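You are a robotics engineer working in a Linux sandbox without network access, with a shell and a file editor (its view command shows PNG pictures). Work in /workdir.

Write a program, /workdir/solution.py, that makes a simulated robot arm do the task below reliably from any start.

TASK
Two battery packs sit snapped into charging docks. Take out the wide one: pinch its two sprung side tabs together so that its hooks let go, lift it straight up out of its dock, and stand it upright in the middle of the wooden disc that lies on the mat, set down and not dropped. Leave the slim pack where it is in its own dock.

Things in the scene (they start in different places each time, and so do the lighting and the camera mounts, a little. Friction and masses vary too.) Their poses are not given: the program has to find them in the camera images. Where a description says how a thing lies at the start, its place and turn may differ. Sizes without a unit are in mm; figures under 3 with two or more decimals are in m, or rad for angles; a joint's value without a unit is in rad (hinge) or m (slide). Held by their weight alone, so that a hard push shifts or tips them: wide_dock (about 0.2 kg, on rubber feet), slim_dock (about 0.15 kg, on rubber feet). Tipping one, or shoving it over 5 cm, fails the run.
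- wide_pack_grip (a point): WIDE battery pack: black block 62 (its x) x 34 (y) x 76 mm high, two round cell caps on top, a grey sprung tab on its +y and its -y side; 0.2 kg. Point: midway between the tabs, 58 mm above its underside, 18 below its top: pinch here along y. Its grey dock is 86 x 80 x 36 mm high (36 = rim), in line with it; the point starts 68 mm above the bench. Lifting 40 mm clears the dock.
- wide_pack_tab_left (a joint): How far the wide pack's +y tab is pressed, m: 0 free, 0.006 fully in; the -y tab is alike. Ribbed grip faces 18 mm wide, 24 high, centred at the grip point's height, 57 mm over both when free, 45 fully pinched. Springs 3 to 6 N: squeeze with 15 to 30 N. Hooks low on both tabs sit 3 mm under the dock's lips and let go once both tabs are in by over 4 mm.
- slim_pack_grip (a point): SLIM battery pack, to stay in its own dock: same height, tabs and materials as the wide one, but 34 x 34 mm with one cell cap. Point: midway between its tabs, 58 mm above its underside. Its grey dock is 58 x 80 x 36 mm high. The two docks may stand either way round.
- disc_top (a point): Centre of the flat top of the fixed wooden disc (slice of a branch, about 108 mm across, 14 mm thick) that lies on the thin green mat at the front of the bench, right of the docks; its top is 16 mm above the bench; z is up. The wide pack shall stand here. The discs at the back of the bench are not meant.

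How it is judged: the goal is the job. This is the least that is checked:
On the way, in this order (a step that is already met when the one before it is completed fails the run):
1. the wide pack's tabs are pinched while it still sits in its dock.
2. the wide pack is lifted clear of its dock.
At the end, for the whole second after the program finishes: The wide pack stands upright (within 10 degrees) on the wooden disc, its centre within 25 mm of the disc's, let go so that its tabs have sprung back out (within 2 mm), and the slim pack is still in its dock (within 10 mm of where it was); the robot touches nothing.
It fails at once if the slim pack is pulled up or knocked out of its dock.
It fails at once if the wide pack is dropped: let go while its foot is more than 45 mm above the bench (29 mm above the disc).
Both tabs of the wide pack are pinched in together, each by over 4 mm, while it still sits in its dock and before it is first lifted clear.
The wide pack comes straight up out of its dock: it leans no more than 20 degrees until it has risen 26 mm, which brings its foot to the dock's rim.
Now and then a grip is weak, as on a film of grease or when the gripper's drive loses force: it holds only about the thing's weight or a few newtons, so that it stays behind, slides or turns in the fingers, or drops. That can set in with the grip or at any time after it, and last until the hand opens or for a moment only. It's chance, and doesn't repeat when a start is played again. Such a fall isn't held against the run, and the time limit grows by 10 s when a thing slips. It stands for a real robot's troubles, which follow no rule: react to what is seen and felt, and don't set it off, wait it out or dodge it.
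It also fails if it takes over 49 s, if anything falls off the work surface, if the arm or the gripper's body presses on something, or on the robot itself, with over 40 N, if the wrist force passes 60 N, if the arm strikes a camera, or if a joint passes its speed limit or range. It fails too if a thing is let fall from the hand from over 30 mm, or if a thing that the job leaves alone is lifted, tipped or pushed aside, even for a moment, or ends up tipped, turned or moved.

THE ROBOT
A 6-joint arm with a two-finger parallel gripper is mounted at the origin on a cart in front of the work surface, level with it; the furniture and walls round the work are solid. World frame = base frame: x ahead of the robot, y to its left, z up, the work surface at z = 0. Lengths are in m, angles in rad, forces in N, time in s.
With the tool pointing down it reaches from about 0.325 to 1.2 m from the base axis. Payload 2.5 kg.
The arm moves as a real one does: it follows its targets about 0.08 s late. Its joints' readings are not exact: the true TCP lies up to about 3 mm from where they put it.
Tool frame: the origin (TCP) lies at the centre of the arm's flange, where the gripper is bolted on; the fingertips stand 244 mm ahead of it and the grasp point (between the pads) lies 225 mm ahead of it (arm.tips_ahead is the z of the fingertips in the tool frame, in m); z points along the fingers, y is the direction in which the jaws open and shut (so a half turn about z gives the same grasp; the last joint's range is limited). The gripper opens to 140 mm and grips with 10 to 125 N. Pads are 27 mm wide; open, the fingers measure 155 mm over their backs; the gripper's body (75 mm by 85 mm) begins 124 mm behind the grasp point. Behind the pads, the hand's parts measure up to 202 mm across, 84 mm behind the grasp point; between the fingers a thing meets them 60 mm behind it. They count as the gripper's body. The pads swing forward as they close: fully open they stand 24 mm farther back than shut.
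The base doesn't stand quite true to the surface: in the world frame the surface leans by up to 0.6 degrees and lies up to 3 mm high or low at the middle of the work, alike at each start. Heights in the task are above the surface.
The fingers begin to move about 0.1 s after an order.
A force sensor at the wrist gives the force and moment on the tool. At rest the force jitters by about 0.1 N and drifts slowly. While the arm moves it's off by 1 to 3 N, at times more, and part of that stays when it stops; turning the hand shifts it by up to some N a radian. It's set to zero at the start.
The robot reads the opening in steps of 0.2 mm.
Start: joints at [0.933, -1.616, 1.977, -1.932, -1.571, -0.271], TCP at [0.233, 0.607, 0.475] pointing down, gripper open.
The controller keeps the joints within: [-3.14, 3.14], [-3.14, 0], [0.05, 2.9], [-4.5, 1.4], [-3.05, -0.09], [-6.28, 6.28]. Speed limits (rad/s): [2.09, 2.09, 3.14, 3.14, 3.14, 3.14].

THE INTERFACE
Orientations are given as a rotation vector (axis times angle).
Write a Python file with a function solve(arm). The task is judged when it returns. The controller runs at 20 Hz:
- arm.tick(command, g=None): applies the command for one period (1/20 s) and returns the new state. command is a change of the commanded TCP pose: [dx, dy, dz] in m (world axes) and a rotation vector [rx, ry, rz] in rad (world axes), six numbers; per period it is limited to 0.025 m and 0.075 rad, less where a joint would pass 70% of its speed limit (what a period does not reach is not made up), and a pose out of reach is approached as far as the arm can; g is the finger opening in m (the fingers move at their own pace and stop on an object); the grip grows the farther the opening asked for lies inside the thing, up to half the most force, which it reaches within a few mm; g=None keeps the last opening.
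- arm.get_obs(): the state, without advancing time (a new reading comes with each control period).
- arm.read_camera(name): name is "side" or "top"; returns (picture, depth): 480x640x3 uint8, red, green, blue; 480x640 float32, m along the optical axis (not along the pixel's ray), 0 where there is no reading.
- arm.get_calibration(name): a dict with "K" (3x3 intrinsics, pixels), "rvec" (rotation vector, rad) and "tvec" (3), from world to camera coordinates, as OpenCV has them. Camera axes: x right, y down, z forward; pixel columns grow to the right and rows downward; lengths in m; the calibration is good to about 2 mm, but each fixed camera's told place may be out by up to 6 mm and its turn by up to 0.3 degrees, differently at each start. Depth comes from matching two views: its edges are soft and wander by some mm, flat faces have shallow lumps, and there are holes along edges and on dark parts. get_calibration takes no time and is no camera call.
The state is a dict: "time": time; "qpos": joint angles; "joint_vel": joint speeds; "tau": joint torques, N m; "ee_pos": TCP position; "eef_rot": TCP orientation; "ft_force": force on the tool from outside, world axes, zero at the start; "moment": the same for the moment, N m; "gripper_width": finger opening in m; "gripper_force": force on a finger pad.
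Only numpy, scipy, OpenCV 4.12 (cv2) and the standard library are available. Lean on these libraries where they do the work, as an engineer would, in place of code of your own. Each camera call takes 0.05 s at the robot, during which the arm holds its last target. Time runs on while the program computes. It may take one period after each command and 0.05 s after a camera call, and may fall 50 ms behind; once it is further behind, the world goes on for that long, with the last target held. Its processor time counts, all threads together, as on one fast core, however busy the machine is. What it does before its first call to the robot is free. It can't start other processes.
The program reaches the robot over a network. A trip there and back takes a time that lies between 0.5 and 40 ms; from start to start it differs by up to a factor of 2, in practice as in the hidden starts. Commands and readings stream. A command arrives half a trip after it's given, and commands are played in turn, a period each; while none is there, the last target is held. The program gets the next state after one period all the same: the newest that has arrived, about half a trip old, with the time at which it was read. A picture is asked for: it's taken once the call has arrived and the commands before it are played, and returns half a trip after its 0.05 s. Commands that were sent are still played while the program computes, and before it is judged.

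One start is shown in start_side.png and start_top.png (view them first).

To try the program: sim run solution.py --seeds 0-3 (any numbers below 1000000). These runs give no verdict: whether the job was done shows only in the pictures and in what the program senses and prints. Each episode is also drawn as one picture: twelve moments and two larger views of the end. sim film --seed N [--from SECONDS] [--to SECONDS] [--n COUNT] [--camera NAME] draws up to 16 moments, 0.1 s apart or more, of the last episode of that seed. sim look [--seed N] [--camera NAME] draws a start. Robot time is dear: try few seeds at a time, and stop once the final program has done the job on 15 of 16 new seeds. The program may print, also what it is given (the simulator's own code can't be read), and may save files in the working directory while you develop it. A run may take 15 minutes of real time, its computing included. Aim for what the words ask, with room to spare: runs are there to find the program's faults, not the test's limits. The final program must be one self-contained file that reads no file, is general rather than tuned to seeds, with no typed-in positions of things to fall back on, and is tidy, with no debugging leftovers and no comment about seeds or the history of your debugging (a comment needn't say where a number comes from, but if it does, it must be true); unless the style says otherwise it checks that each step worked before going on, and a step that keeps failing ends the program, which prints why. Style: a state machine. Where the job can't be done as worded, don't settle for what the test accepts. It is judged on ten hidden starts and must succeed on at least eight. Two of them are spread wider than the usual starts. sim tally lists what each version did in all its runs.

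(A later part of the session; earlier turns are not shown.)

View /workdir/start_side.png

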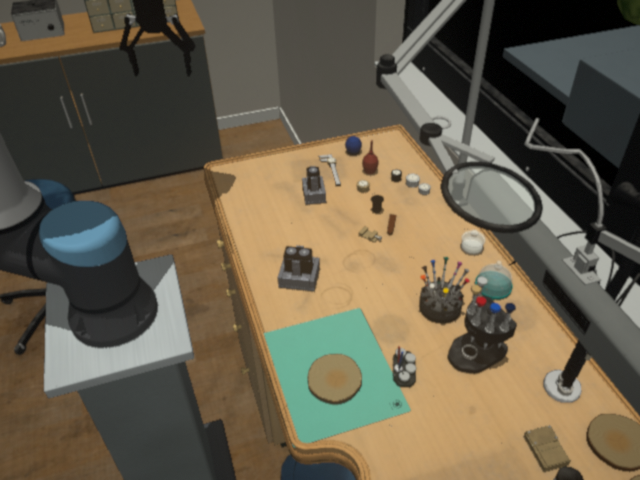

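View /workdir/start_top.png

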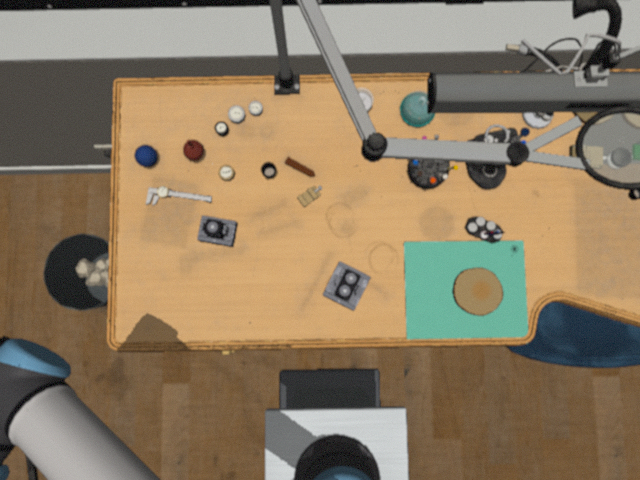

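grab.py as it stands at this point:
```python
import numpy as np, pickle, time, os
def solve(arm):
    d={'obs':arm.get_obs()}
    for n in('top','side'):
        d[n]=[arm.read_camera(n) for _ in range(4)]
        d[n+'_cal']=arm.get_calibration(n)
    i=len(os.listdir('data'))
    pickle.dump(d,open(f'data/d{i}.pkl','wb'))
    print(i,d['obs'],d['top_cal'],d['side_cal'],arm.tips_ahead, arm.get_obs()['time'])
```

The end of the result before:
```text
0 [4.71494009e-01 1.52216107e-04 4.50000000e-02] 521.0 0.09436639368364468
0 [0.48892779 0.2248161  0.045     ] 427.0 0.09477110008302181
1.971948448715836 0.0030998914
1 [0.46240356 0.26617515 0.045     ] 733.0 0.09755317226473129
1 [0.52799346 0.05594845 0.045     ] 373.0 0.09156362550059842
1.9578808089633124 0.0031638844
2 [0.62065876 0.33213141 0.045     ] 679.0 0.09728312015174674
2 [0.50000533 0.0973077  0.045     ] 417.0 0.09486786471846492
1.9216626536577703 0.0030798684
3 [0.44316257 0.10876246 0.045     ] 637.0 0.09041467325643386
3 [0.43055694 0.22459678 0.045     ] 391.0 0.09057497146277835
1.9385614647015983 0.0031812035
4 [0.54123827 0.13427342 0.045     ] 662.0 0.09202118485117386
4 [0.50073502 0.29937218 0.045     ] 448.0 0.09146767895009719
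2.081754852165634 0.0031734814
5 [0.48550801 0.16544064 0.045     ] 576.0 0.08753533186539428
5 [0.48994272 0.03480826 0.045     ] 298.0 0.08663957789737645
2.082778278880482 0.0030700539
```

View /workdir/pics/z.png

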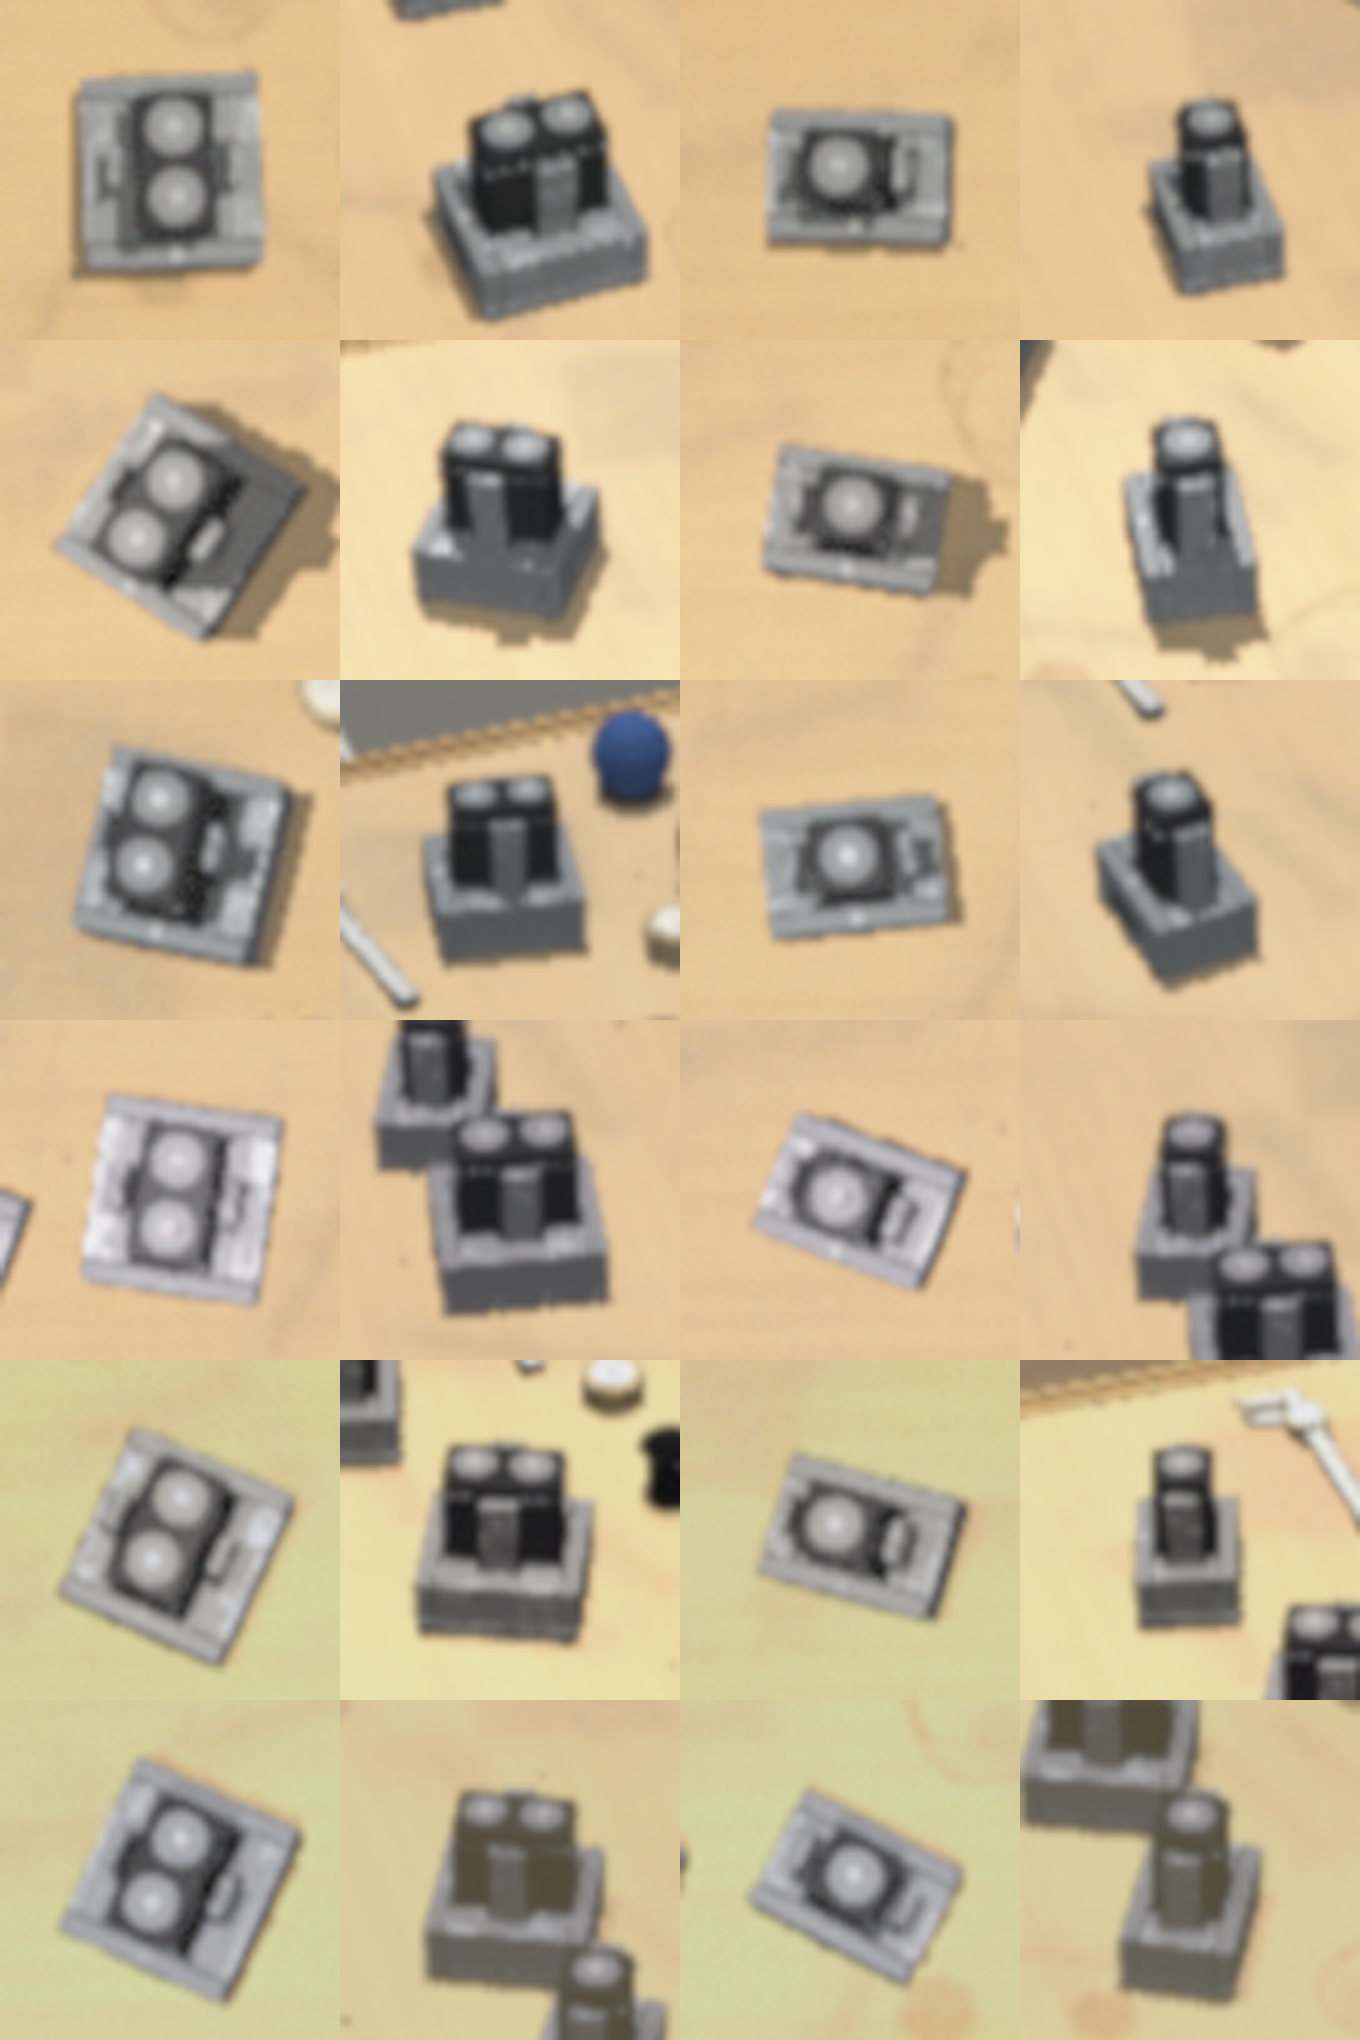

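```bash
cd /workdir; cat > per.py <<'E'
import numpy as np, cv2
from scipy import ndimage, optimize
CAP_Z=0.087
class View:
    def __init__(s,frames,cal):
        s.rgb=np.mean([f[0] for f in frames],0,dtype=np.float32)
        d=np.array([f[1] for f in frames]);n=(d>0).sum(0)
        s.depth=d.sum(0)/np.maximum(n,1)
        s.K=cal['K'];s.R=cv2.Rodrigues(cal['rvec'])[0];s.t=cal['tvec'];s.eye=-s.R.T@s.t
        s.grey=s.rgb.mean(2)
        v,u=np.mgrid[:480,:640]
        rays=np.stack([(u-s.K[0,2])/s.K[0,0],(v-s.K[1,2])/s.K[1,1],np.ones(u.shape)],-1)@s.R
        s.P=s.eye+rays*s.depth[...,None]
        s.ok=n>0
        p=s.P[::4,::4].reshape(-1,3);p=p[(abs(p[:,2])<.03)&(p[:,0]>.33)&(p[:,0]<.8)&(abs(p[:,1])<.5)]
        keep=np.ones(len(p),bool);A=np.c_[p[:,:2],np.ones(len(p))]
        for tol in(.01,.006,.004,.004):
            s.plane=np.linalg.lstsq(A[keep],p[keep,2],rcond=None)[0];keep=abs(A@s.plane-p[:,2])<tol
        s.h=np.where(s.ok,s.P[...,2]-s.P[...,:2]@s.plane[:2]-s.plane[2],np.nan)
    def px(s,p):
        q=(p@s.R.T+s.t)@s.K.T;return q[...,:2]/q[...,2:]
    def sample(s,img,p):
        uv=s.px(p).astype(np.float32);return cv2.remap(img,uv[...,0],uv[...,1],cv2.INTER_CUBIC)
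def model(two):
    x,y=np.meshgrid(np.arange(-29,30,1.5) if two else np.arange(-15,15.1,1.5),np.arange(-15,15.1,1.5));x=x-x.mean()
    r=np.hypot(abs(x)-15*two,y);t=1/(1+np.exp((r-11.5)/1.2));t-=t.mean();t/=np.linalg.norm(t)
    return x/1e3,y/1e3,t
def score(V,m,p,z):
    x,y,t=m;c,s=np.cos(p[2]),np.sin(p[2])
    g=V.sample(V.grey,np.stack([p[0]+c*x-s*y,p[1]+s*x+c*y,np.full(x.shape,z)],-1));g=g-g.mean()
    return (g*t).sum()/(np.linalg.norm(g)+1e-6)
def fit(V,c,two,z=CAP_Z,r=.02):
    m=model(two);best=(-1,)
    for a in np.radians(np.arange(0,180,10)):
        n=int(r/.0015);hx,hy=m[0].shape[1],m[0].shape[0]
        x,y=np.meshgrid((np.arange(hx+2*n)-(hx-1)/2-n)*.0015,(np.arange(hy+2*n)-(hy-1)/2-n)*.0015)
        co,s=np.cos(a),np.sin(a)
        g=V.sample(V.grey,np.stack([c[0]+co*x-s*y,c[1]+s*x+co*y,np.full(x.shape,z)],-1))
        _,v,_,l=cv2.minMaxLoc(cv2.matchTemplate(g,m[2].astype('f4'),cv2.TM_CCOEFF_NORMED))
        dx,dy=(np.array(l)-n)*.0015
        if v>best[0]:best=(v,np.array([c[0]+co*dx-s*dy,c[1]+s*dx+co*dy,a]))
    p=best[1];sc=np.array([.001,.001,.05])
    r=optimize.minimize(lambda q:-score(V,m,p+q*sc,z),np.zeros(3),method='Nelder-Mead',options=dict(initial_simplex=np.vstack([np.zeros(3),np.eye(3)]),xatol=.03,fatol=1e-4))
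    return -r.fun,p+r.x*sc
def blobs(V):
    m=(V.h>.05)&(V.h<.12)&(V.P[...,0]>.3)&(V.P[...,0]<.8)&(abs(V.P[...,1])<.6)
    L,n=ndimage.label(m)
    return [V.P[L==k].mean(0) for k in range(1,n+1) if (L==k).sum()>120]
E
cat > t.py <<'E'
from per import *;import pickle,time
np.set_printoptions(precision=4,suppress=True)
for i in range(6):
    d=pickle.load(open(f'data/d{i}.pkl','rb'));t=time.time()
    T=View(d['top'],d['top_cal']);S=View(d['side'],d['side_cal'])
    print(i,T.plane,S.plane,time.time()-t)
    for c in blobs(T):
        a=fit(T,c,1);b=fit(T,c,0);print('  ',c,round(a[0],2),round(b[0],2),a[1],end=' ')
        if a[0]>.7:
            s=fit(S,a[1],1);print('side',round(s[0],2),(s[1]-a[1])*[1e3,1e3,57.3],end='')
        print()
    print(time.time()-t)
img=np.zeros((900,1400,3),'u1')
for V in(T,S):
  p=V.P[V.ok];p=p[np.argsort(p[:,2])];p=p[p[:,2]>-.02]
  u=((.7-p[:,1])*1000).astype(int);v=((1.05-p[:,0])*1000).astype(int);k=(u>=0)&(u<1399)&(v>=0)&(v<899)
  col=cv2.applyColorMap(np.clip(p[:,2]/.8*255,0,255).astype('u1')[:,None],cv2.COLORMAP_TURBO)[:,0]
  if V is S:k&=p[:,2]>.1
  for a in(0,1):
    for b in(0,1):img[v[k]+a,u[k]+b]=col[k]
for x in range(2,11):cv2.putText(img,f'x={x/10}',(0,1050-x*100),0,.5,(255,255,255));img[1050-x*100,::5]=255
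for y in range(-6,7):cv2.putText(img,f'y={y/10}',(700-y*100,890),0,.5,(255,255,255));img[::5,700-y*100]=255
cv2.imwrite('pics/map.png',img)
E
python3 t.py
```

View /workdir/pics/map.png

```text
0 [-0.0023  0.0112  0.0087] [-0.0058  0.0062  0.0005] 0.10280442237854004
   [0.7373 0.3228 0.0709] 0.35 0.47 [0.7339 0.3443 3.0482] 
   [ 0.6662 -0.2197  0.07  ] 0.32 0.55 [ 0.6531 -0.2336  1.6324] 
   [ 0.4747 -0.0016  0.0823] 0.98 0.99 [ 0.4739 -0.0002  0.0194] side 0.79 [  5.4821 -13.9469  -0.5837]
   [0.4886 0.2255 0.0821] 0.64 0.98 [0.4892 0.2084 1.5932] 
0.2200927734375
1 [0.002  0.0092 0.0057] [0.0009 0.0118 0.0028] 0.07581830024719238
   [0.7504 0.3171 0.071 ] 0.33 0.33 [0.7666 0.3249 2.1045] 
   [ 0.6792 -0.229   0.0703] 0.52 0.6 [ 0.6613 -0.2337  1.7052] 
   [0.5285 0.0591 0.078 ] 0.7 0.98 [0.5244 0.0409 1.344 ] side 0.6 [-1.7547  6.4795 -0.982 ]
   [0.4631 0.2649 0.0839] 0.97 0.97 [0.462  0.2665 2.5364] side 0.75 [-1.3964 10.9376  1.1255]
0.19656825065612793
2 [-0.0027  0.0084  0.008 ] [-0.0069  0.0102 -0.0032] 0.04727888107299805
   [0.7488 0.3118 0.068 ] 0.33 0.38 [0.7652 0.3239 2.1207] 
   [ 0.6812 -0.216   0.0717] 0.46 0.6 [ 0.709  -0.196   1.4959] 
   [ 0.664  -0.2356  0.0671] 0.41 0.59 [ 0.6433 -0.249   2.5495] 
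   [0.6211 0.3303 0.0843] 0.95 0.96 [0.6223 0.3318 2.938 ] side 0.66 [-8.7681  2.2596 -0.8001]
   [0.4998 0.0983 0.0781] 0.68 0.96 [0.4989 0.0824 1.7441] 
0.26639485359191895
3 [-0.0037  0.0032  0.0065] [-0.0023  0.0023  0.0003] 0.06473493576049805
   [ 0.7468 -0.403   0.1085] 0.36 0.34 [ 0.7285 -0.3896  2.7634] 
   [0.7456 0.3085 0.065 ] 0.33 0.61 [0.7603 0.3189 2.1076] 
   [ 0.6708 -0.2286  0.0691] 0.29 0.57 [ 0.6618 -0.2138  1.1556] 
   [0.4435 0.1084 0.0782] 0.98 0.99 [0.4417 0.1074 2.9935] side 0.84 [ 2.2215 -1.4921 -2.0019]
   [0.4311 0.226  0.0766] 0.64 0.98 [0.4146 0.2278 2.9672] 
0.20375633239746094
4 [-0.001   0.0079  0.0033] [-0.0042  0.0091  0.0021] 0.04954814910888672
   [0.7425 0.3111 0.0649] 0.33 0.66 [0.7581 0.323  2.1614] 
   [ 0.6738 -0.2288  0.0659] 0.46 0.59 [ 0.6634 -0.216   0.6665] 
   [0.541  0.1339 0.0776] 0.98 0.98 [0.5391 0.1337 2.703 ] side 0.78 [-0.4749  7.0416  0.2957]
   [0.501  0.3    0.0782] 0.57 0.98 [0.4858 0.3027 2.9339] 
0.16598129272460938
5 [-0.0031  0.0076 -0.0003] [-0.0027  0.0099  0.0045] 0.050153255462646484
   [ 0.7473 -0.4148  0.0881] 0.46 0.54 [ 0.7703 -0.4057  1.2112] 
   [0.7403 0.3142 0.0604] 0.33 0.5 [0.7549 0.3219 2.0936] 
   [ 0.6615 -0.2227  0.0603] 0.3 0.53 [ 0.6517 -0.2056  1.1876] 
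   [0.4861 0.166  0.073 ] 0.98 0.98 [0.484  0.1651 2.6915] side 0.76 [ 1.4072 -2.4321  0.0048]
   [0.491  0.0359 0.0712] 0.64 0.98 [0.4794 0.0215 1.1398] 
0.1872696876525879
```

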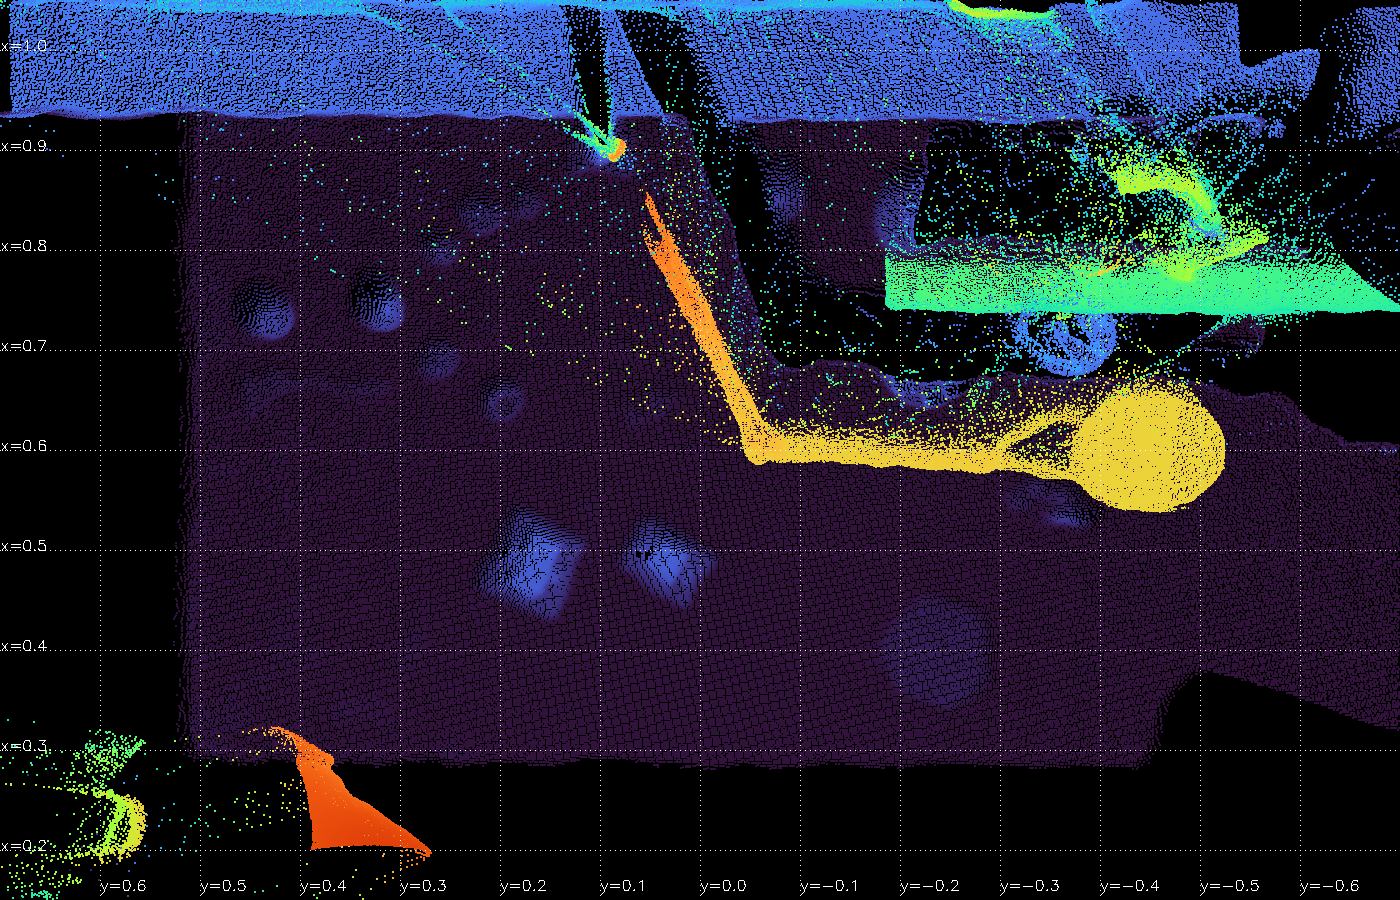

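```bash
cd /workdir; (cat per.py; cat <<'E'
from scipy.spatial.transform import Rotation as Rot
import pickle
np.set_printoptions(precision=4,suppress=True,linewidth=200)
def down(yaw):
    c,s=np.cos(yaw),np.sin(yaw);return Rot.from_matrix([[c,s,0],[s,-c,0],[0,0,-1]])
def solve(arm):
    o=arm.get_obs();st={'p':o['ee_pos'].copy(),'R':Rot.from_rotvec(o['eef_rot']),'o':o}
    def look(n,k=3):return View([arm.read_camera(n) for _ in range(k)],arm.get_calibration(n))
    T=look('top');S=look('side')
    sc,p=max((fit(T,c,1) for c in blobs(T)),key=lambda a:a[0])
    sp=fit(S,p,1)[1];print(p,sp-p)
    yaw=(p[2]+np.pi/2-.3)%np.pi-np.pi/2+.3
    def tick(c=np.zeros(6),g=None):st['o']=arm.tick(c,g);return st['o']
    def move(q,R,v=.3,g=None,log=False):
        q=np.array(q)+[0,0,.225];d=q-st['p'];r=(R*st['R'].inv()).as_rotvec()
        n=int(max(np.linalg.norm(d)/v,np.linalg.norm(r)/1.2,.2)*1.5*20)+1
        s=np.linspace(0,1,n+1);s=s*s*(3-2*s)
        for k in np.diff(s):
            tick(np.r_[d*k,r*k],g)
            if log:pr()
        st['p']=q;st['R']=R
        for _ in range(5):
            tick()
            if log:pr()
        print('moved',st['o']['time'],st['o']['ee_pos']-q,st['o']['ft_force'])
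    def pr(g=0):
        o=st['o'];Ri=st['R'].inv()
        print(f"{o['time']:.2f} g{g*1e3:.1f} w{o['gripper_width']*1e3:.1f} gf{o['gripper_force']:.1f} z{o['ee_pos'][2]-.225:.4f}",Ri.apply(o['ft_force']).round(2),Ri.apply(o['moment']).round(3))
    def probe(g,gmin):
        f0=np.mean([tick()['ft_force'] for _ in range(4)],0)
        while g>gmin:
            g-=.001;o=tick(g=g);pr(g)
            if np.linalg.norm(o['ft_force']-f0)>.7:break
        for _ in range(5):tick();pr(g)
        return st['R'].inv().apply(st['o']['ft_force']-f0),g
    R=down(yaw)
    move([p[0],p[1],.15],R,g=.085)
    ims=[arm.read_camera(n) for n in('top','side')]
    move([p[0],p[1],.066],R,v=.15)
    ims+=[arm.read_camera(n) for n in('top','side')]
    pickle.dump((ims,p),open(f'data/h{int(p[0]*1e3)}.pkl','wb'))
    f,g=probe(.085,.05)
    off=-np.sign(f[1])*(st['o']['gripper_width']-.057)/2
    print('off',off)
    c=np.array([p[0],p[1],.066])+R.apply([0,off,0])
    move(c,R,v=.05,log=True)
    while g>.038:
        g-=.001;o=tick(g=g);pr(g)
        if o['gripper_force']>22:break
    for _ in range(8):tick();pr(g)
    move(c+[0,0,.05],R,v=.06,log=True)
    for _ in range(4):tick();pr(g)
    move(c+[0,0,0.02],R,v=.06)
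    move(c+[0,0,-.001],R,v=.02,log=True)
    for _ in range(10):tick(g=.085);pr(g)
E
) > ex.py; sim run ex.py --seeds 1
```

```text
seed 1: ran (15.82 s, 0.12 s of it while the program computed)
  peaks (forces smoothed over 0.04 s; joint_speed as a share of its limit): {'wrist_N': 54.22, 'joint_speed': 0.33}
  printed:
    [ 0.474  -0.0002  0.0192] [ 0.0054 -0.0139 -0.0093]
    moved 4.175 [ 0. -0. -0.] [-3.5489  0.3253 -0.2075]
    moved 5.4333 [-0.      0.     -0.0001] [-3.2623  0.0308  0.1929]
    5.84 g84.0 w85.0 gf0.0 z0.0660 [-3.35 -0.03 -0.36] [-0.007 -0.004  0.017]
    5.89 g83.0 w85.0 gf0.0 z0.0660 [-3.55 -0.17 -0.21] [-0.004 -0.003  0.017]
    5.94 g82.0 w84.2 gf0.0 z0.0660 [-3.55 -0.19 -0.34] [-0.013 -0.014  0.022]
    5.99 g81.0 w83.1 gf0.0 z0.0660 [-3.69 -0.13 -0.21] [-0.001 -0.002  0.016]
    6.04 g80.0 w82.3 gf0.0 z0.0660 [-3.45 -0.08 -0.31] [-0.011 -0.002  0.015]
    6.09 g79.0 w81.2 gf0.0 z0.0660 [-3.49 -0.18 -0.18] [-0.001 -0.007  0.011]
    6.14 g78.0 w80.1 gf0.0 z0.0660 [-3.56 -0.13 -0.28] [-0.009  0.001  0.012]
    6.19 g77.0 w79.1 gf0.0 z0.0660 [-3.46 -0.12 -0.2 ] [ 0.003 -0.006  0.019]
    6.24 g76.0 w78.2 gf0.0 z0.0660 [-3.48 -0.09 -0.3 ] [-0.001 -0.006  0.021]
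    6.29 g75.0 w77.2 gf0.0 z0.0660 [-3.51 -0.23 -0.23] [-0.006 -0.013  0.012]
    6.34 g74.0 w76.1 gf0.0 z0.0660 [-3.64 -0.26 -0.27] [-0.013 -0.011  0.012]
    6.39 g73.0 w75.3 gf0.0 z0.0660 [-3.59 -0.14 -0.34] [-0.01  -0.008  0.01 ]
    6.44 g72.0 w74.2 gf0.0 z0.0660 [-3.54 -0.18 -0.21] [-0.005 -0.01   0.008]
    6.49 g71.0 w73.1 gf0.0 z0.0660 [-3.64 -0.15 -0.18] [-0.006 -0.007  0.009]
    6.54 g70.0 w72.1 gf0.0 z0.0660 [-3.66 -0.18 -0.26] [-0.007 -0.008  0.025]
    6.59 g69.0 w71.2 gf0.0 z0.0660 [-3.5  -0.17 -0.25] [ 0.    -0.015  0.013]
    6.64 g68.0 w70.2 gf0.3 z0.0660 [-3.73  0.39 -0.79] [-0.215 -0.026  0.003]
    6.69 g68.0 w69.1 gf0.0 z0.0660 [-3.45 -0.28 -0.72] [0.003 0.023 0.018]
    6.74 g68.0 w68.3 gf0.0 z0.0661 [-3.38 -0.16 -0.56] [-0.007  0.027  0.02 ]
    6.79 g68.0 w68.1 gf0.4 z0.0661 [-3.53  0.64 -0.93] [-0.297 -0.044  0.017]
    6.84 g68.0 w68.1 gf0.4 z0.0661 [-3.77  0.65 -0.93] [-0.296 -0.029  0.019]
    6.89 g68.0 w68.1 gf0.4 z0.0661 [-3.71  0.68 -1.  ] [-0.297 -0.032  0.026]
    off -0.005526
    6.94 g0.0 w68.1 gf0.4 z0.0661 [-3.54  0.5  -0.91] [-0.295 -0.028  0.015]
    6.99 g0.0 w68.1 gf0.6 z0.0661 [-3.62  0.97 -1.2 ] [-0.424 -0.06   0.017]
    7.04 g0.0 w68.1 gf1.3 z0.0661 [-3.82  2.59 -2.66] [-0.997 -0.184  0.027]
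    7.09 g0.0 w68.1 gf1.5 z0.0662 [-4.19  3.05 -2.56] [-1.088 -0.224  0.025]
    7.14 g0.0 w68.1 gf1.7 z0.0662 [-4.48  3.06 -3.26] [-1.214 -0.291  0.042]
    7.19 g0.0 w68.1 gf1.9 z0.0663 [-4.74  3.55 -3.34] [-1.369 -0.327  0.035]
    7.24 g0.0 w68.1 gf1.8 z0.0663 [-3.73  3.87 -2.67] [-1.275 -0.071  0.018]
    7.29 g0.0 w68.1 gf0.1 z0.0663 [-3.26  0.59 -0.33] [-0.014  0.026  0.019]
    7.34 g0.0 w68.1 gf1.4 z0.0662 [-3.66  2.51 -2.69] [-0.956  0.04   0.025]
    7.39 g0.0 w68.1 gf1.4 z0.0662 [-3.73  2.96 -2.42] [-0.978 -0.045  0.025]
    7.44 g0.0 w68.1 gf1.4 z0.0662 [-3.82  2.92 -2.51] [-0.975 -0.035  0.036]
    7.49 g0.0 w68.1 gf1.4 z0.0662 [-3.72  2.88 -2.39] [-0.973 -0.044  0.029]
    moved 7.4917 [ 0.0001 -0.0001  0.0002] [-3.6689 -2.9535  2.386 ]
    7.54 g67.0 w68.1 gf1.4 z0.0662 [-3.76  2.9  -2.4 ] [-0.976 -0.043  0.04 ]
    7.59 g66.0 w68.1 gf1.4 z0.0662 [-3.73  2.91 -2.38] [-0.971 -0.042  0.028]
    7.64 g65.0 w67.2 gf1.4 z0.0662 [-3.8   3.15 -3.11] [-1.053 -0.048  0.04 ]
    7.69 g64.0 w66.1 gf1.6 z0.0663 [-3.81  3.39 -3.21] [-1.133 -0.082  0.04 ]
    7.74 g63.0 w65.3 gf1.6 z0.0663 [-3.71  3.56 -3.72] [-1.197 -0.09   0.04 ]
    7.79 g62.0 w64.2 gf1.7 z0.0663 [-3.82  3.78 -3.81] [-1.259 -0.087  0.034]
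    7.84 g61.0 w63.2 gf1.8 z0.0663 [-3.83  3.64 -3.95] [-1.324 -0.094  0.04 ]
    7.89 g60.0 w62.3 gf1.9 z0.0664 [-3.67  4.08 -4.02] [-1.4   -0.086  0.037]
    7.94 g59.0 w61.3 gf2.1 z0.0664 [-3.72  4.41 -5.03] [-1.498 -0.135  0.049]
    7.99 g58.0 w60.2 gf2.0 z0.0664 [-3.41  4.15 -4.69] [-1.426 -0.035  0.039]
    8.04 g57.0 w59.4 gf1.6 z0.0664 [-3.42  3.63 -3.58] [-1.182  0.017  0.027]
    8.09 g56.0 w58.3 gf1.4 z0.0663 [-3.36  3.05 -3.38] [-1.037  0.026  0.022]
    8.14 g55.0 w57.2 gf1.5 z0.0663 [-3.21  3.21 -3.45] [-1.091  0.023  0.03 ]
    8.19 g54.0 w56.2 gf1.6 z0.0663 [-3.34  3.25 -3.58] [-1.157  0.019  0.036]
    8.24 g53.0 w55.3 gf1.7 z0.0663 [-3.48  3.57 -3.79] [-1.226 -0.005  0.029]
    8.29 g52.0 w54.3 gf1.8 z0.0664 [-3.61  3.72 -4.26] [-1.309 -0.039  0.036]
    8.34 g51.0 w53.2 gf2.2 z0.0664 [-3.44  3.94 -4.72] [-1.235 -0.07   0.03 ]
    8.39 g50.0 w52.4 gf3.5 z0.0664 [-4.29  1.64 -7.55] [-0.449 -0.305  0.03 ]
    8.44 g49.0 w51.3 gf3.7 z0.0664 [-4.65  1.38 -7.56] [-0.436 -0.359  0.023]
    8.49 g48.0 w50.2 gf3.9 z0.0665 [-4.46  1.4  -7.81] [-0.441 -0.405  0.022]
    8.54 g47.0 w49.4 gf4.1 z0.0665 [-5.01  1.42 -8.89] [-0.476 -0.497  0.024]
    8.59 g46.0 w48.3 gf4.3 z0.0665 [-4.85  1.44 -8.69] [-0.429 -0.47   0.022]
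    8.64 g45.0 w47.3 gf4.6 z0.0665 [-5.09  1.45 -9.3 ] [-0.425 -0.506  0.015]
    8.69 g44.0 w46.4 gf4.8 z0.0665 [-5.15  1.4  -9.63] [-0.399 -0.534  0.027]
    8.74 g43.0 w45.4 gf6.0 z0.0666 [ -5.03   3.12 -10.66] [-1.005 -0.573  0.018]
    8.79 g42.0 w44.5 gf6.5 z0.0667 [ -4.54   3.02 -11.35] [-1.119 -0.477  0.006]
    8.84 g41.0 w43.5 gf7.1 z0.0668 [ -4.57   3.66 -12.41] [-1.224 -0.427  0.024]
    8.89 g40.0 w42.6 gf11.7 z0.0669 [ -6.65   3.7  -16.88] [-1.109 -1.126  0.021]
    8.94 g39.0 w41.8 gf17.3 z0.0670 [ -9.15   2.7  -21.7 ] [-0.805 -1.957  0.017]
    8.99 g38.0 w41.1 gf22.9 z0.0671 [-11.04   1.97 -26.34] [-0.525 -2.694  0.018]
    9.04 g38.0 w40.3 gf28.2 z0.0673 [-11.99   1.05 -30.07] [-0.186 -3.124  0.019]
    9.09 g38.0 w39.4 gf33.6 z0.0674 [-13.2    0.44 -33.95] [ 0.066 -3.38   0.019]
    9.14 g38.0 w39.4 gf34.0 z0.0675 [-12.6    0.65 -31.99] [-0.067 -3.217  0.014]
    9.19 g38.0 w39.4 gf34.0 z0.0675 [-12.52   0.78 -31.81] [-0.071 -3.178  0.023]
    9.24 g38.0 w39.4 gf34.0 z0.0675 [-12.61   0.7  -31.68] [-0.083 -3.173  0.019]
    9.29 g38.0 w39.4 gf34.0 z0.0675 [-12.66   0.58 -31.73] [-0.071 -3.175  0.019]
    9.34 g38.0 w39.4 gf34.0 z0.0675 [-12.6    0.83 -31.71] [-0.081 -3.161  0.016]
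    9.39 g38.0 w39.4 gf34.0 z0.0675 [-12.54   0.73 -31.7 ] [-0.079 -3.169  0.017]
    9.44 g0.0 w39.4 gf34.0 z0.0675 [-12.62   0.77 -31.69] [-0.081 -3.164  0.027]
    9.49 g0.0 w39.2 gf33.6 z0.0675 [-11.74   0.93 -29.08] [-0.179 -2.894  0.022]
    9.54 g0.0 w39.2 gf32.2 z0.0677 [ -8.41   1.77 -19.85] [-0.569 -1.751  0.015]
    9.59 g0.0 w39.2 gf29.9 z0.0680 [-2.49  2.39 -4.25] [-0.977  0.309  0.023]
    9.64 g0.0 w39.0 gf29.2 z0.0684 [-3.59  0.84  2.4 ] [-0.271  0.007  0.027]
    9.69 g0.0 w39.0 gf29.2 z0.0695 [-2.73  0.52  1.94] [-0.299 -0.028  0.012]
    9.74 g0.0 w39.0 gf29.2 z0.0711 [-3.11  0.84  1.56] [-0.307 -0.015  0.02 ]
    9.79 g0.0 w39.0 gf29.2 z0.0731 [-3.73  1.54  1.39] [-0.327 -0.02   0.026]
    9.84 g0.0 w39.0 gf29.2 z0.0754 [-3.27  1.12  1.57] [-0.3   -0.016  0.012]
    9.89 g0.0 w39.0 gf29.2 z0.0779 [-3.39  1.06  2.29] [-0.33  -0.023  0.016]
    9.94 g0.0 w39.0 gf29.2 z0.0805 [-3.48  0.94  2.65] [-0.332 -0.015  0.022]
    9.99 g0.0 w39.0 gf29.2 z0.0833 [-3.44  0.65  2.84] [-0.326 -0.028  0.02 ]
    10.04 g0.0 w39.0 gf29.2 z0.0863 [-2.4   1.05  1.6 ] [-0.333 -0.01   0.013]
    10.09 g0.0 w39.0 gf29.2 z0.0892 [-2.54  0.74  2.17] [-0.33  -0.013  0.012]
    10.14 g0.0 w39.0 gf29.2 z0.0922 [-2.5   1.44  1.29] [-0.329 -0.016  0.015]
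    10.19 g0.0 w39.0 gf29.2 z0.0952 [-2.95 -0.85  0.82] [-0.003 -0.008  0.011]
    10.24 g0.0 w39.0 gf29.2 z0.0981 [-3.29  0.05  1.01] [-0.003 -0.012  0.018]
    10.29 g0.0 w39.0 gf29.2 z0.1009 [-2.17  0.66  1.41] [-0.004 -0.02   0.017]
    10.34 g0.0 w39.0 gf29.2 z0.1036 [-2.64  0.65  1.46] [ 0.009 -0.022  0.02 ]
    10.39 g0.0 w39.0 gf29.2 z0.1061 [-3.18  0.06  1.58] [-0.008 -0.006  0.012]
    10.44 g0.0 w39.0 gf29.2 z0.1084 [-3.37 -0.03  0.71] [-0.    -0.015  0.014]
    10.49 g0.0 w39.0 gf29.2 z0.1105 [-2.64  0.03  1.6 ] [-0.006 -0.009  0.006]
    10.54 g0.0 w39.0 gf29.2 z0.1123 [-3.61  0.1   2.27] [-0.003 -0.014  0.006]
    10.59 g0.0 w39.0 gf29.2 z0.1138 [-2.81 -0.09  1.89] [-0.004 -0.019  0.018]
    10.64 g0.0 w39.0 gf29.2 z0.1148 [-3.21  0.31  1.93] [ 0.004 -0.011  0.014]
    10.69 g0.0 w39.0 gf29.2 z0.1155 [-3.36  0.3   1.69] [ 0.006 -0.016  0.009]
    10.74 g0.0 w39.0 gf29.2 z0.1159 [-3.07  0.04  1.73] [-0.009  0.005  0.016]
    10.79 g0.0 w39.0 gf29.2 z0.1159 [-3.22 -0.02  1.73] [ 0.003 -0.018  0.019]
    10.84 g0.0 w39.0 gf29.2 z0.1159 [-3.21  0.01  1.83] [ 0.    -0.019  0.018]
    10.89 g0.0 w39.0 gf29.2 z0.1159 [-3.1  -0.06  1.88] [-0.009 -0.019  0.019]
    moved 10.8917 [-0.0001  0.     -0.0001] [-3.0991 -0.0015 -1.8813]
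    10.94 g38.0 w39.0 gf29.2 z0.1159 [-3.09 -0.02  1.71] [ 0.    -0.015  0.007]
    10.99 g38.0 w39.0 gf29.2 z0.1159 [-2.92  0.05  1.94] [ 0.001 -0.026  0.01 ]
    11.04 g38.0 w39.0 gf29.2 z0.1159 [-3.08  0.11  1.88] [ 0.003 -0.011  0.013]
    11.09 g38.0 w39.0 gf29.2 z0.1159 [-3.07  0.09  1.84] [-0.004 -0.013  0.014]
    moved 12.1417 [-0.0001 -0.     -0.0001] [-3.4906 -0.9222 -1.6221]
    12.19 g0.0 w39.0 gf29.2 z0.0859 [-3.38  0.85  1.6 ] [-0.288 -0.061  0.018]
    12.24 g0.0 w39.0 gf29.2 z0.0859 [-3.43  0.89  1.23] [-0.277 -0.085  0.011]
    12.29 g0.0 w39.0 gf29.2 z0.0858 [-3.22  0.78  1.06] [-0.249 -0.037  0.018]
    12.34 g0.0 w39.0 gf29.2 z0.0857 [-3.09  0.98  1.27] [-0.235 -0.017  0.024]
    12.39 g0.0 w39.0 gf29.2 z0.0854 [-3.06  0.94  1.25] [-0.231 -0.012  0.024]
    12.44 g0.0 w39.0 gf29.2 z0.0850 [-3.3   0.93  0.85] [-0.218 -0.017  0.024]
    12.49 g0.0 w39.0 gf29.2 z0.0845 [-3.64  0.52  0.66] [-0.219 -0.011  0.016]
    12.54 g0.0 w39.0 gf29.2 z0.0840 [-3.62  0.45  0.78] [-0.222 -0.015  0.011]
    12.59 g0.0 w39.0 gf29.2 z0.0834 [-3.12 -0.13  0.94] [-0.223 -0.009  0.012]
    12.64 g0.0 w39.0 gf29.2 z0.0827 [-3.45  0.23  0.82] [-0.214 -0.008  0.013]
    12.69 g0.0 w39.0 gf29.2 z0.0819 [-3.73  0.2   0.63] [-0.22  -0.011  0.01 ]
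    12.74 g0.0 w39.0 gf29.2 z0.0811 [-3.87  0.78  0.56] [-0.217 -0.015  0.014]
    12.79 g0.0 w39.0 gf29.2 z0.0802 [-3.85  0.64  1.09] [-0.205 -0.012  0.01 ]
    12.84 g0.0 w39.0 gf29.2 z0.0793 [-3.07  0.27  1.16] [-0.215  0.001  0.015]
    12.89 g0.0 w39.0 gf29.2 z0.0784 [-2.9   0.45  1.37] [-0.206 -0.01   0.025]
    12.94 g0.0 w39.0 gf29.2 z0.0774 [-2.85  0.09  1.08] [-0.198 -0.011  0.014]
    12.99 g0.0 w39.0 gf29.2 z0.0764 [-2.81  1.09  1.13] [-0.201 -0.     0.007]
    13.04 g0.0 w39.0 gf29.2 z0.0755 [-3.51  0.52  0.77] [-0.203 -0.007  0.013]
    13.09 g0.0 w39.0 gf29.2 z0.0745 [-3.25 -0.33  1.46] [-0.197 -0.009  0.013]
    13.14 g0.0 w39.0 gf29.2 z0.0735 [-3.35 -0.06  0.89] [-0.194 -0.012  0.014]
    13.19 g0.0 w39.0 gf29.2 z0.0725 [-3.71  0.33  1.2 ] [-0.188 -0.002  0.013]
    13.24 g0.0 w39.0 gf29.2 z0.0716 [-2.92  0.18  1.26] [-0.178 -0.001  0.014]
    13.29 g0.0 w39.0 gf29.2 z0.0707 [-2.99 -0.12  1.28] [-0.183 -0.001  0.013]
    13.34 g0.0 w39.0 gf29.2 z0.0698 [-2.8   0.47  1.52] [-0.191 -0.009  0.011]
    13.39 g0.0 w39.0 gf29.2 z0.0690 [-3.38  0.1   1.5 ] [-0.171 -0.005  0.018]
    13.44 g0.0 w39.0 gf29.3 z0.0682 [-3.71  0.67  1.25] [-0.174 -0.027  0.018]
    13.49 g0.0 w39.0 gf32.6 z0.0678 [ -8.39  -0.83 -17.19] [ 0.43  -1.596 -0.001]
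    13.54 g0.0 w39.0 gf34.2 z0.0676 [-10.25  -1.95 -26.2 ] [ 0.849 -2.39   0.002]
    13.59 g0.0 w39.0 gf35.7 z0.0675 [-12.46  -2.31 -34.1 ] [ 1.16  -3.136  0.005]
    13.64 g0.0 w39.2 gf36.9 z0.0674 [-13.96  -3.3  -40.45] [ 1.398 -3.729  0.011]
    13.69 g0.0 w39.2 gf37.7 z0.0673 [-15.18  -3.74 -45.51] [ 1.573 -4.188 -0.   ]
    13.74 g0.0 w39.2 gf38.3 z0.0673 [-15.96  -4.07 -48.97] [ 1.684 -4.459  0.011]
    13.79 g0.0 w39.2 gf38.8 z0.0673 [-17.27  -4.8  -50.93] [ 1.874 -4.934 -0.   ]
    13.84 g0.0 w39.2 gf38.9 z0.0673 [-18.03  -4.95 -51.77] [ 1.951 -5.167  0.013]
    13.89 g0.0 w39.2 gf38.9 z0.0673 [-18.04  -4.99 -51.69] [ 1.945 -5.202  0.007]
    13.94 g0.0 w39.2 gf38.9 z0.0673 [-18.06  -4.97 -51.53] [ 1.939 -5.177  0.015]
    13.99 g0.0 w39.2 gf38.9 z0.0673 [-17.89  -4.94 -51.55] [ 1.924 -5.165  0.01 ]
    moved 13.9917 [ 0.0012 -0.0004  0.0023] [-17.9823   4.5955  51.5463]
    14.04 g38.0 w39.2 gf38.9 z0.0673 [-17.97  -4.94 -51.58] [ 1.926 -5.154  0.016]
    14.09 g38.0 w39.2 gf38.9 z0.0673 [-18.12  -4.92 -51.6 ] [ 1.921 -5.16   0.008]
    14.14 g38.0 w43.2 gf6.5 z0.0670 [-2.71 -0.9  -2.59] [0.261 0.222 0.017]
    14.19 g38.0 w55.3 gf1.4 z0.0659 [-2.67  1.66 -1.04] [-0.772 -0.065  0.027]
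    14.24 g38.0 w67.8 gf0.0 z0.0653 [-3.35 -0.28 -0.37] [ 0.    -0.038  0.006]
    14.29 g38.0 w80.1 gf0.0 z0.0651 [-3.37 -0.44 -0.4 ] [-0.    -0.024  0.019]
    14.34 g38.0 w84.8 gf0.0 z0.0650 [-3.48 -0.18 -0.17] [-0.011 -0.01   0.021]
    14.39 g38.0 w85.0 gf0.0 z0.0650 [-3.35 -0.12 -0.04] [-0.007 -0.011  0.01 ]
    14.44 g38.0 w85.0 gf0.0 z0.0650 [-3.54 -0.12  0.15] [-0.01   0.     0.015]
    14.49 g38.0 w85.0 gf0.0 z0.0650 [-3.4  -0.11 -0.23] [-0.011 -0.012  0.013]
seed 1 drawn, picture: /workdir/pics/film_7_1.png
1 run
```

View /workdir/pics/film_7_1.png

```bash
cd /workdir; cat > z2.py <<'E'
import pickle,cv2,numpy as np,glob
ims,p=pickle.load(open(glob.glob('data/h*')[0],'rb'))
o=[]
for k,(im,d) in enumerate(ims):
    c=im[160:400,220:460] if k%2==0 else im[110:310,210:410]
    o.append(cv2.resize((255*(c[...,::-1]/255)**.7).astype('u1'),(720,720),interpolation=cv2.INTER_CUBIC))
cv2.imwrite('pics/z.png',np.vstack([np.hstack(o[:2]),np.hstack(o[2:])]))
E
python3 z2.py
```

View /workdir/pics/z.png

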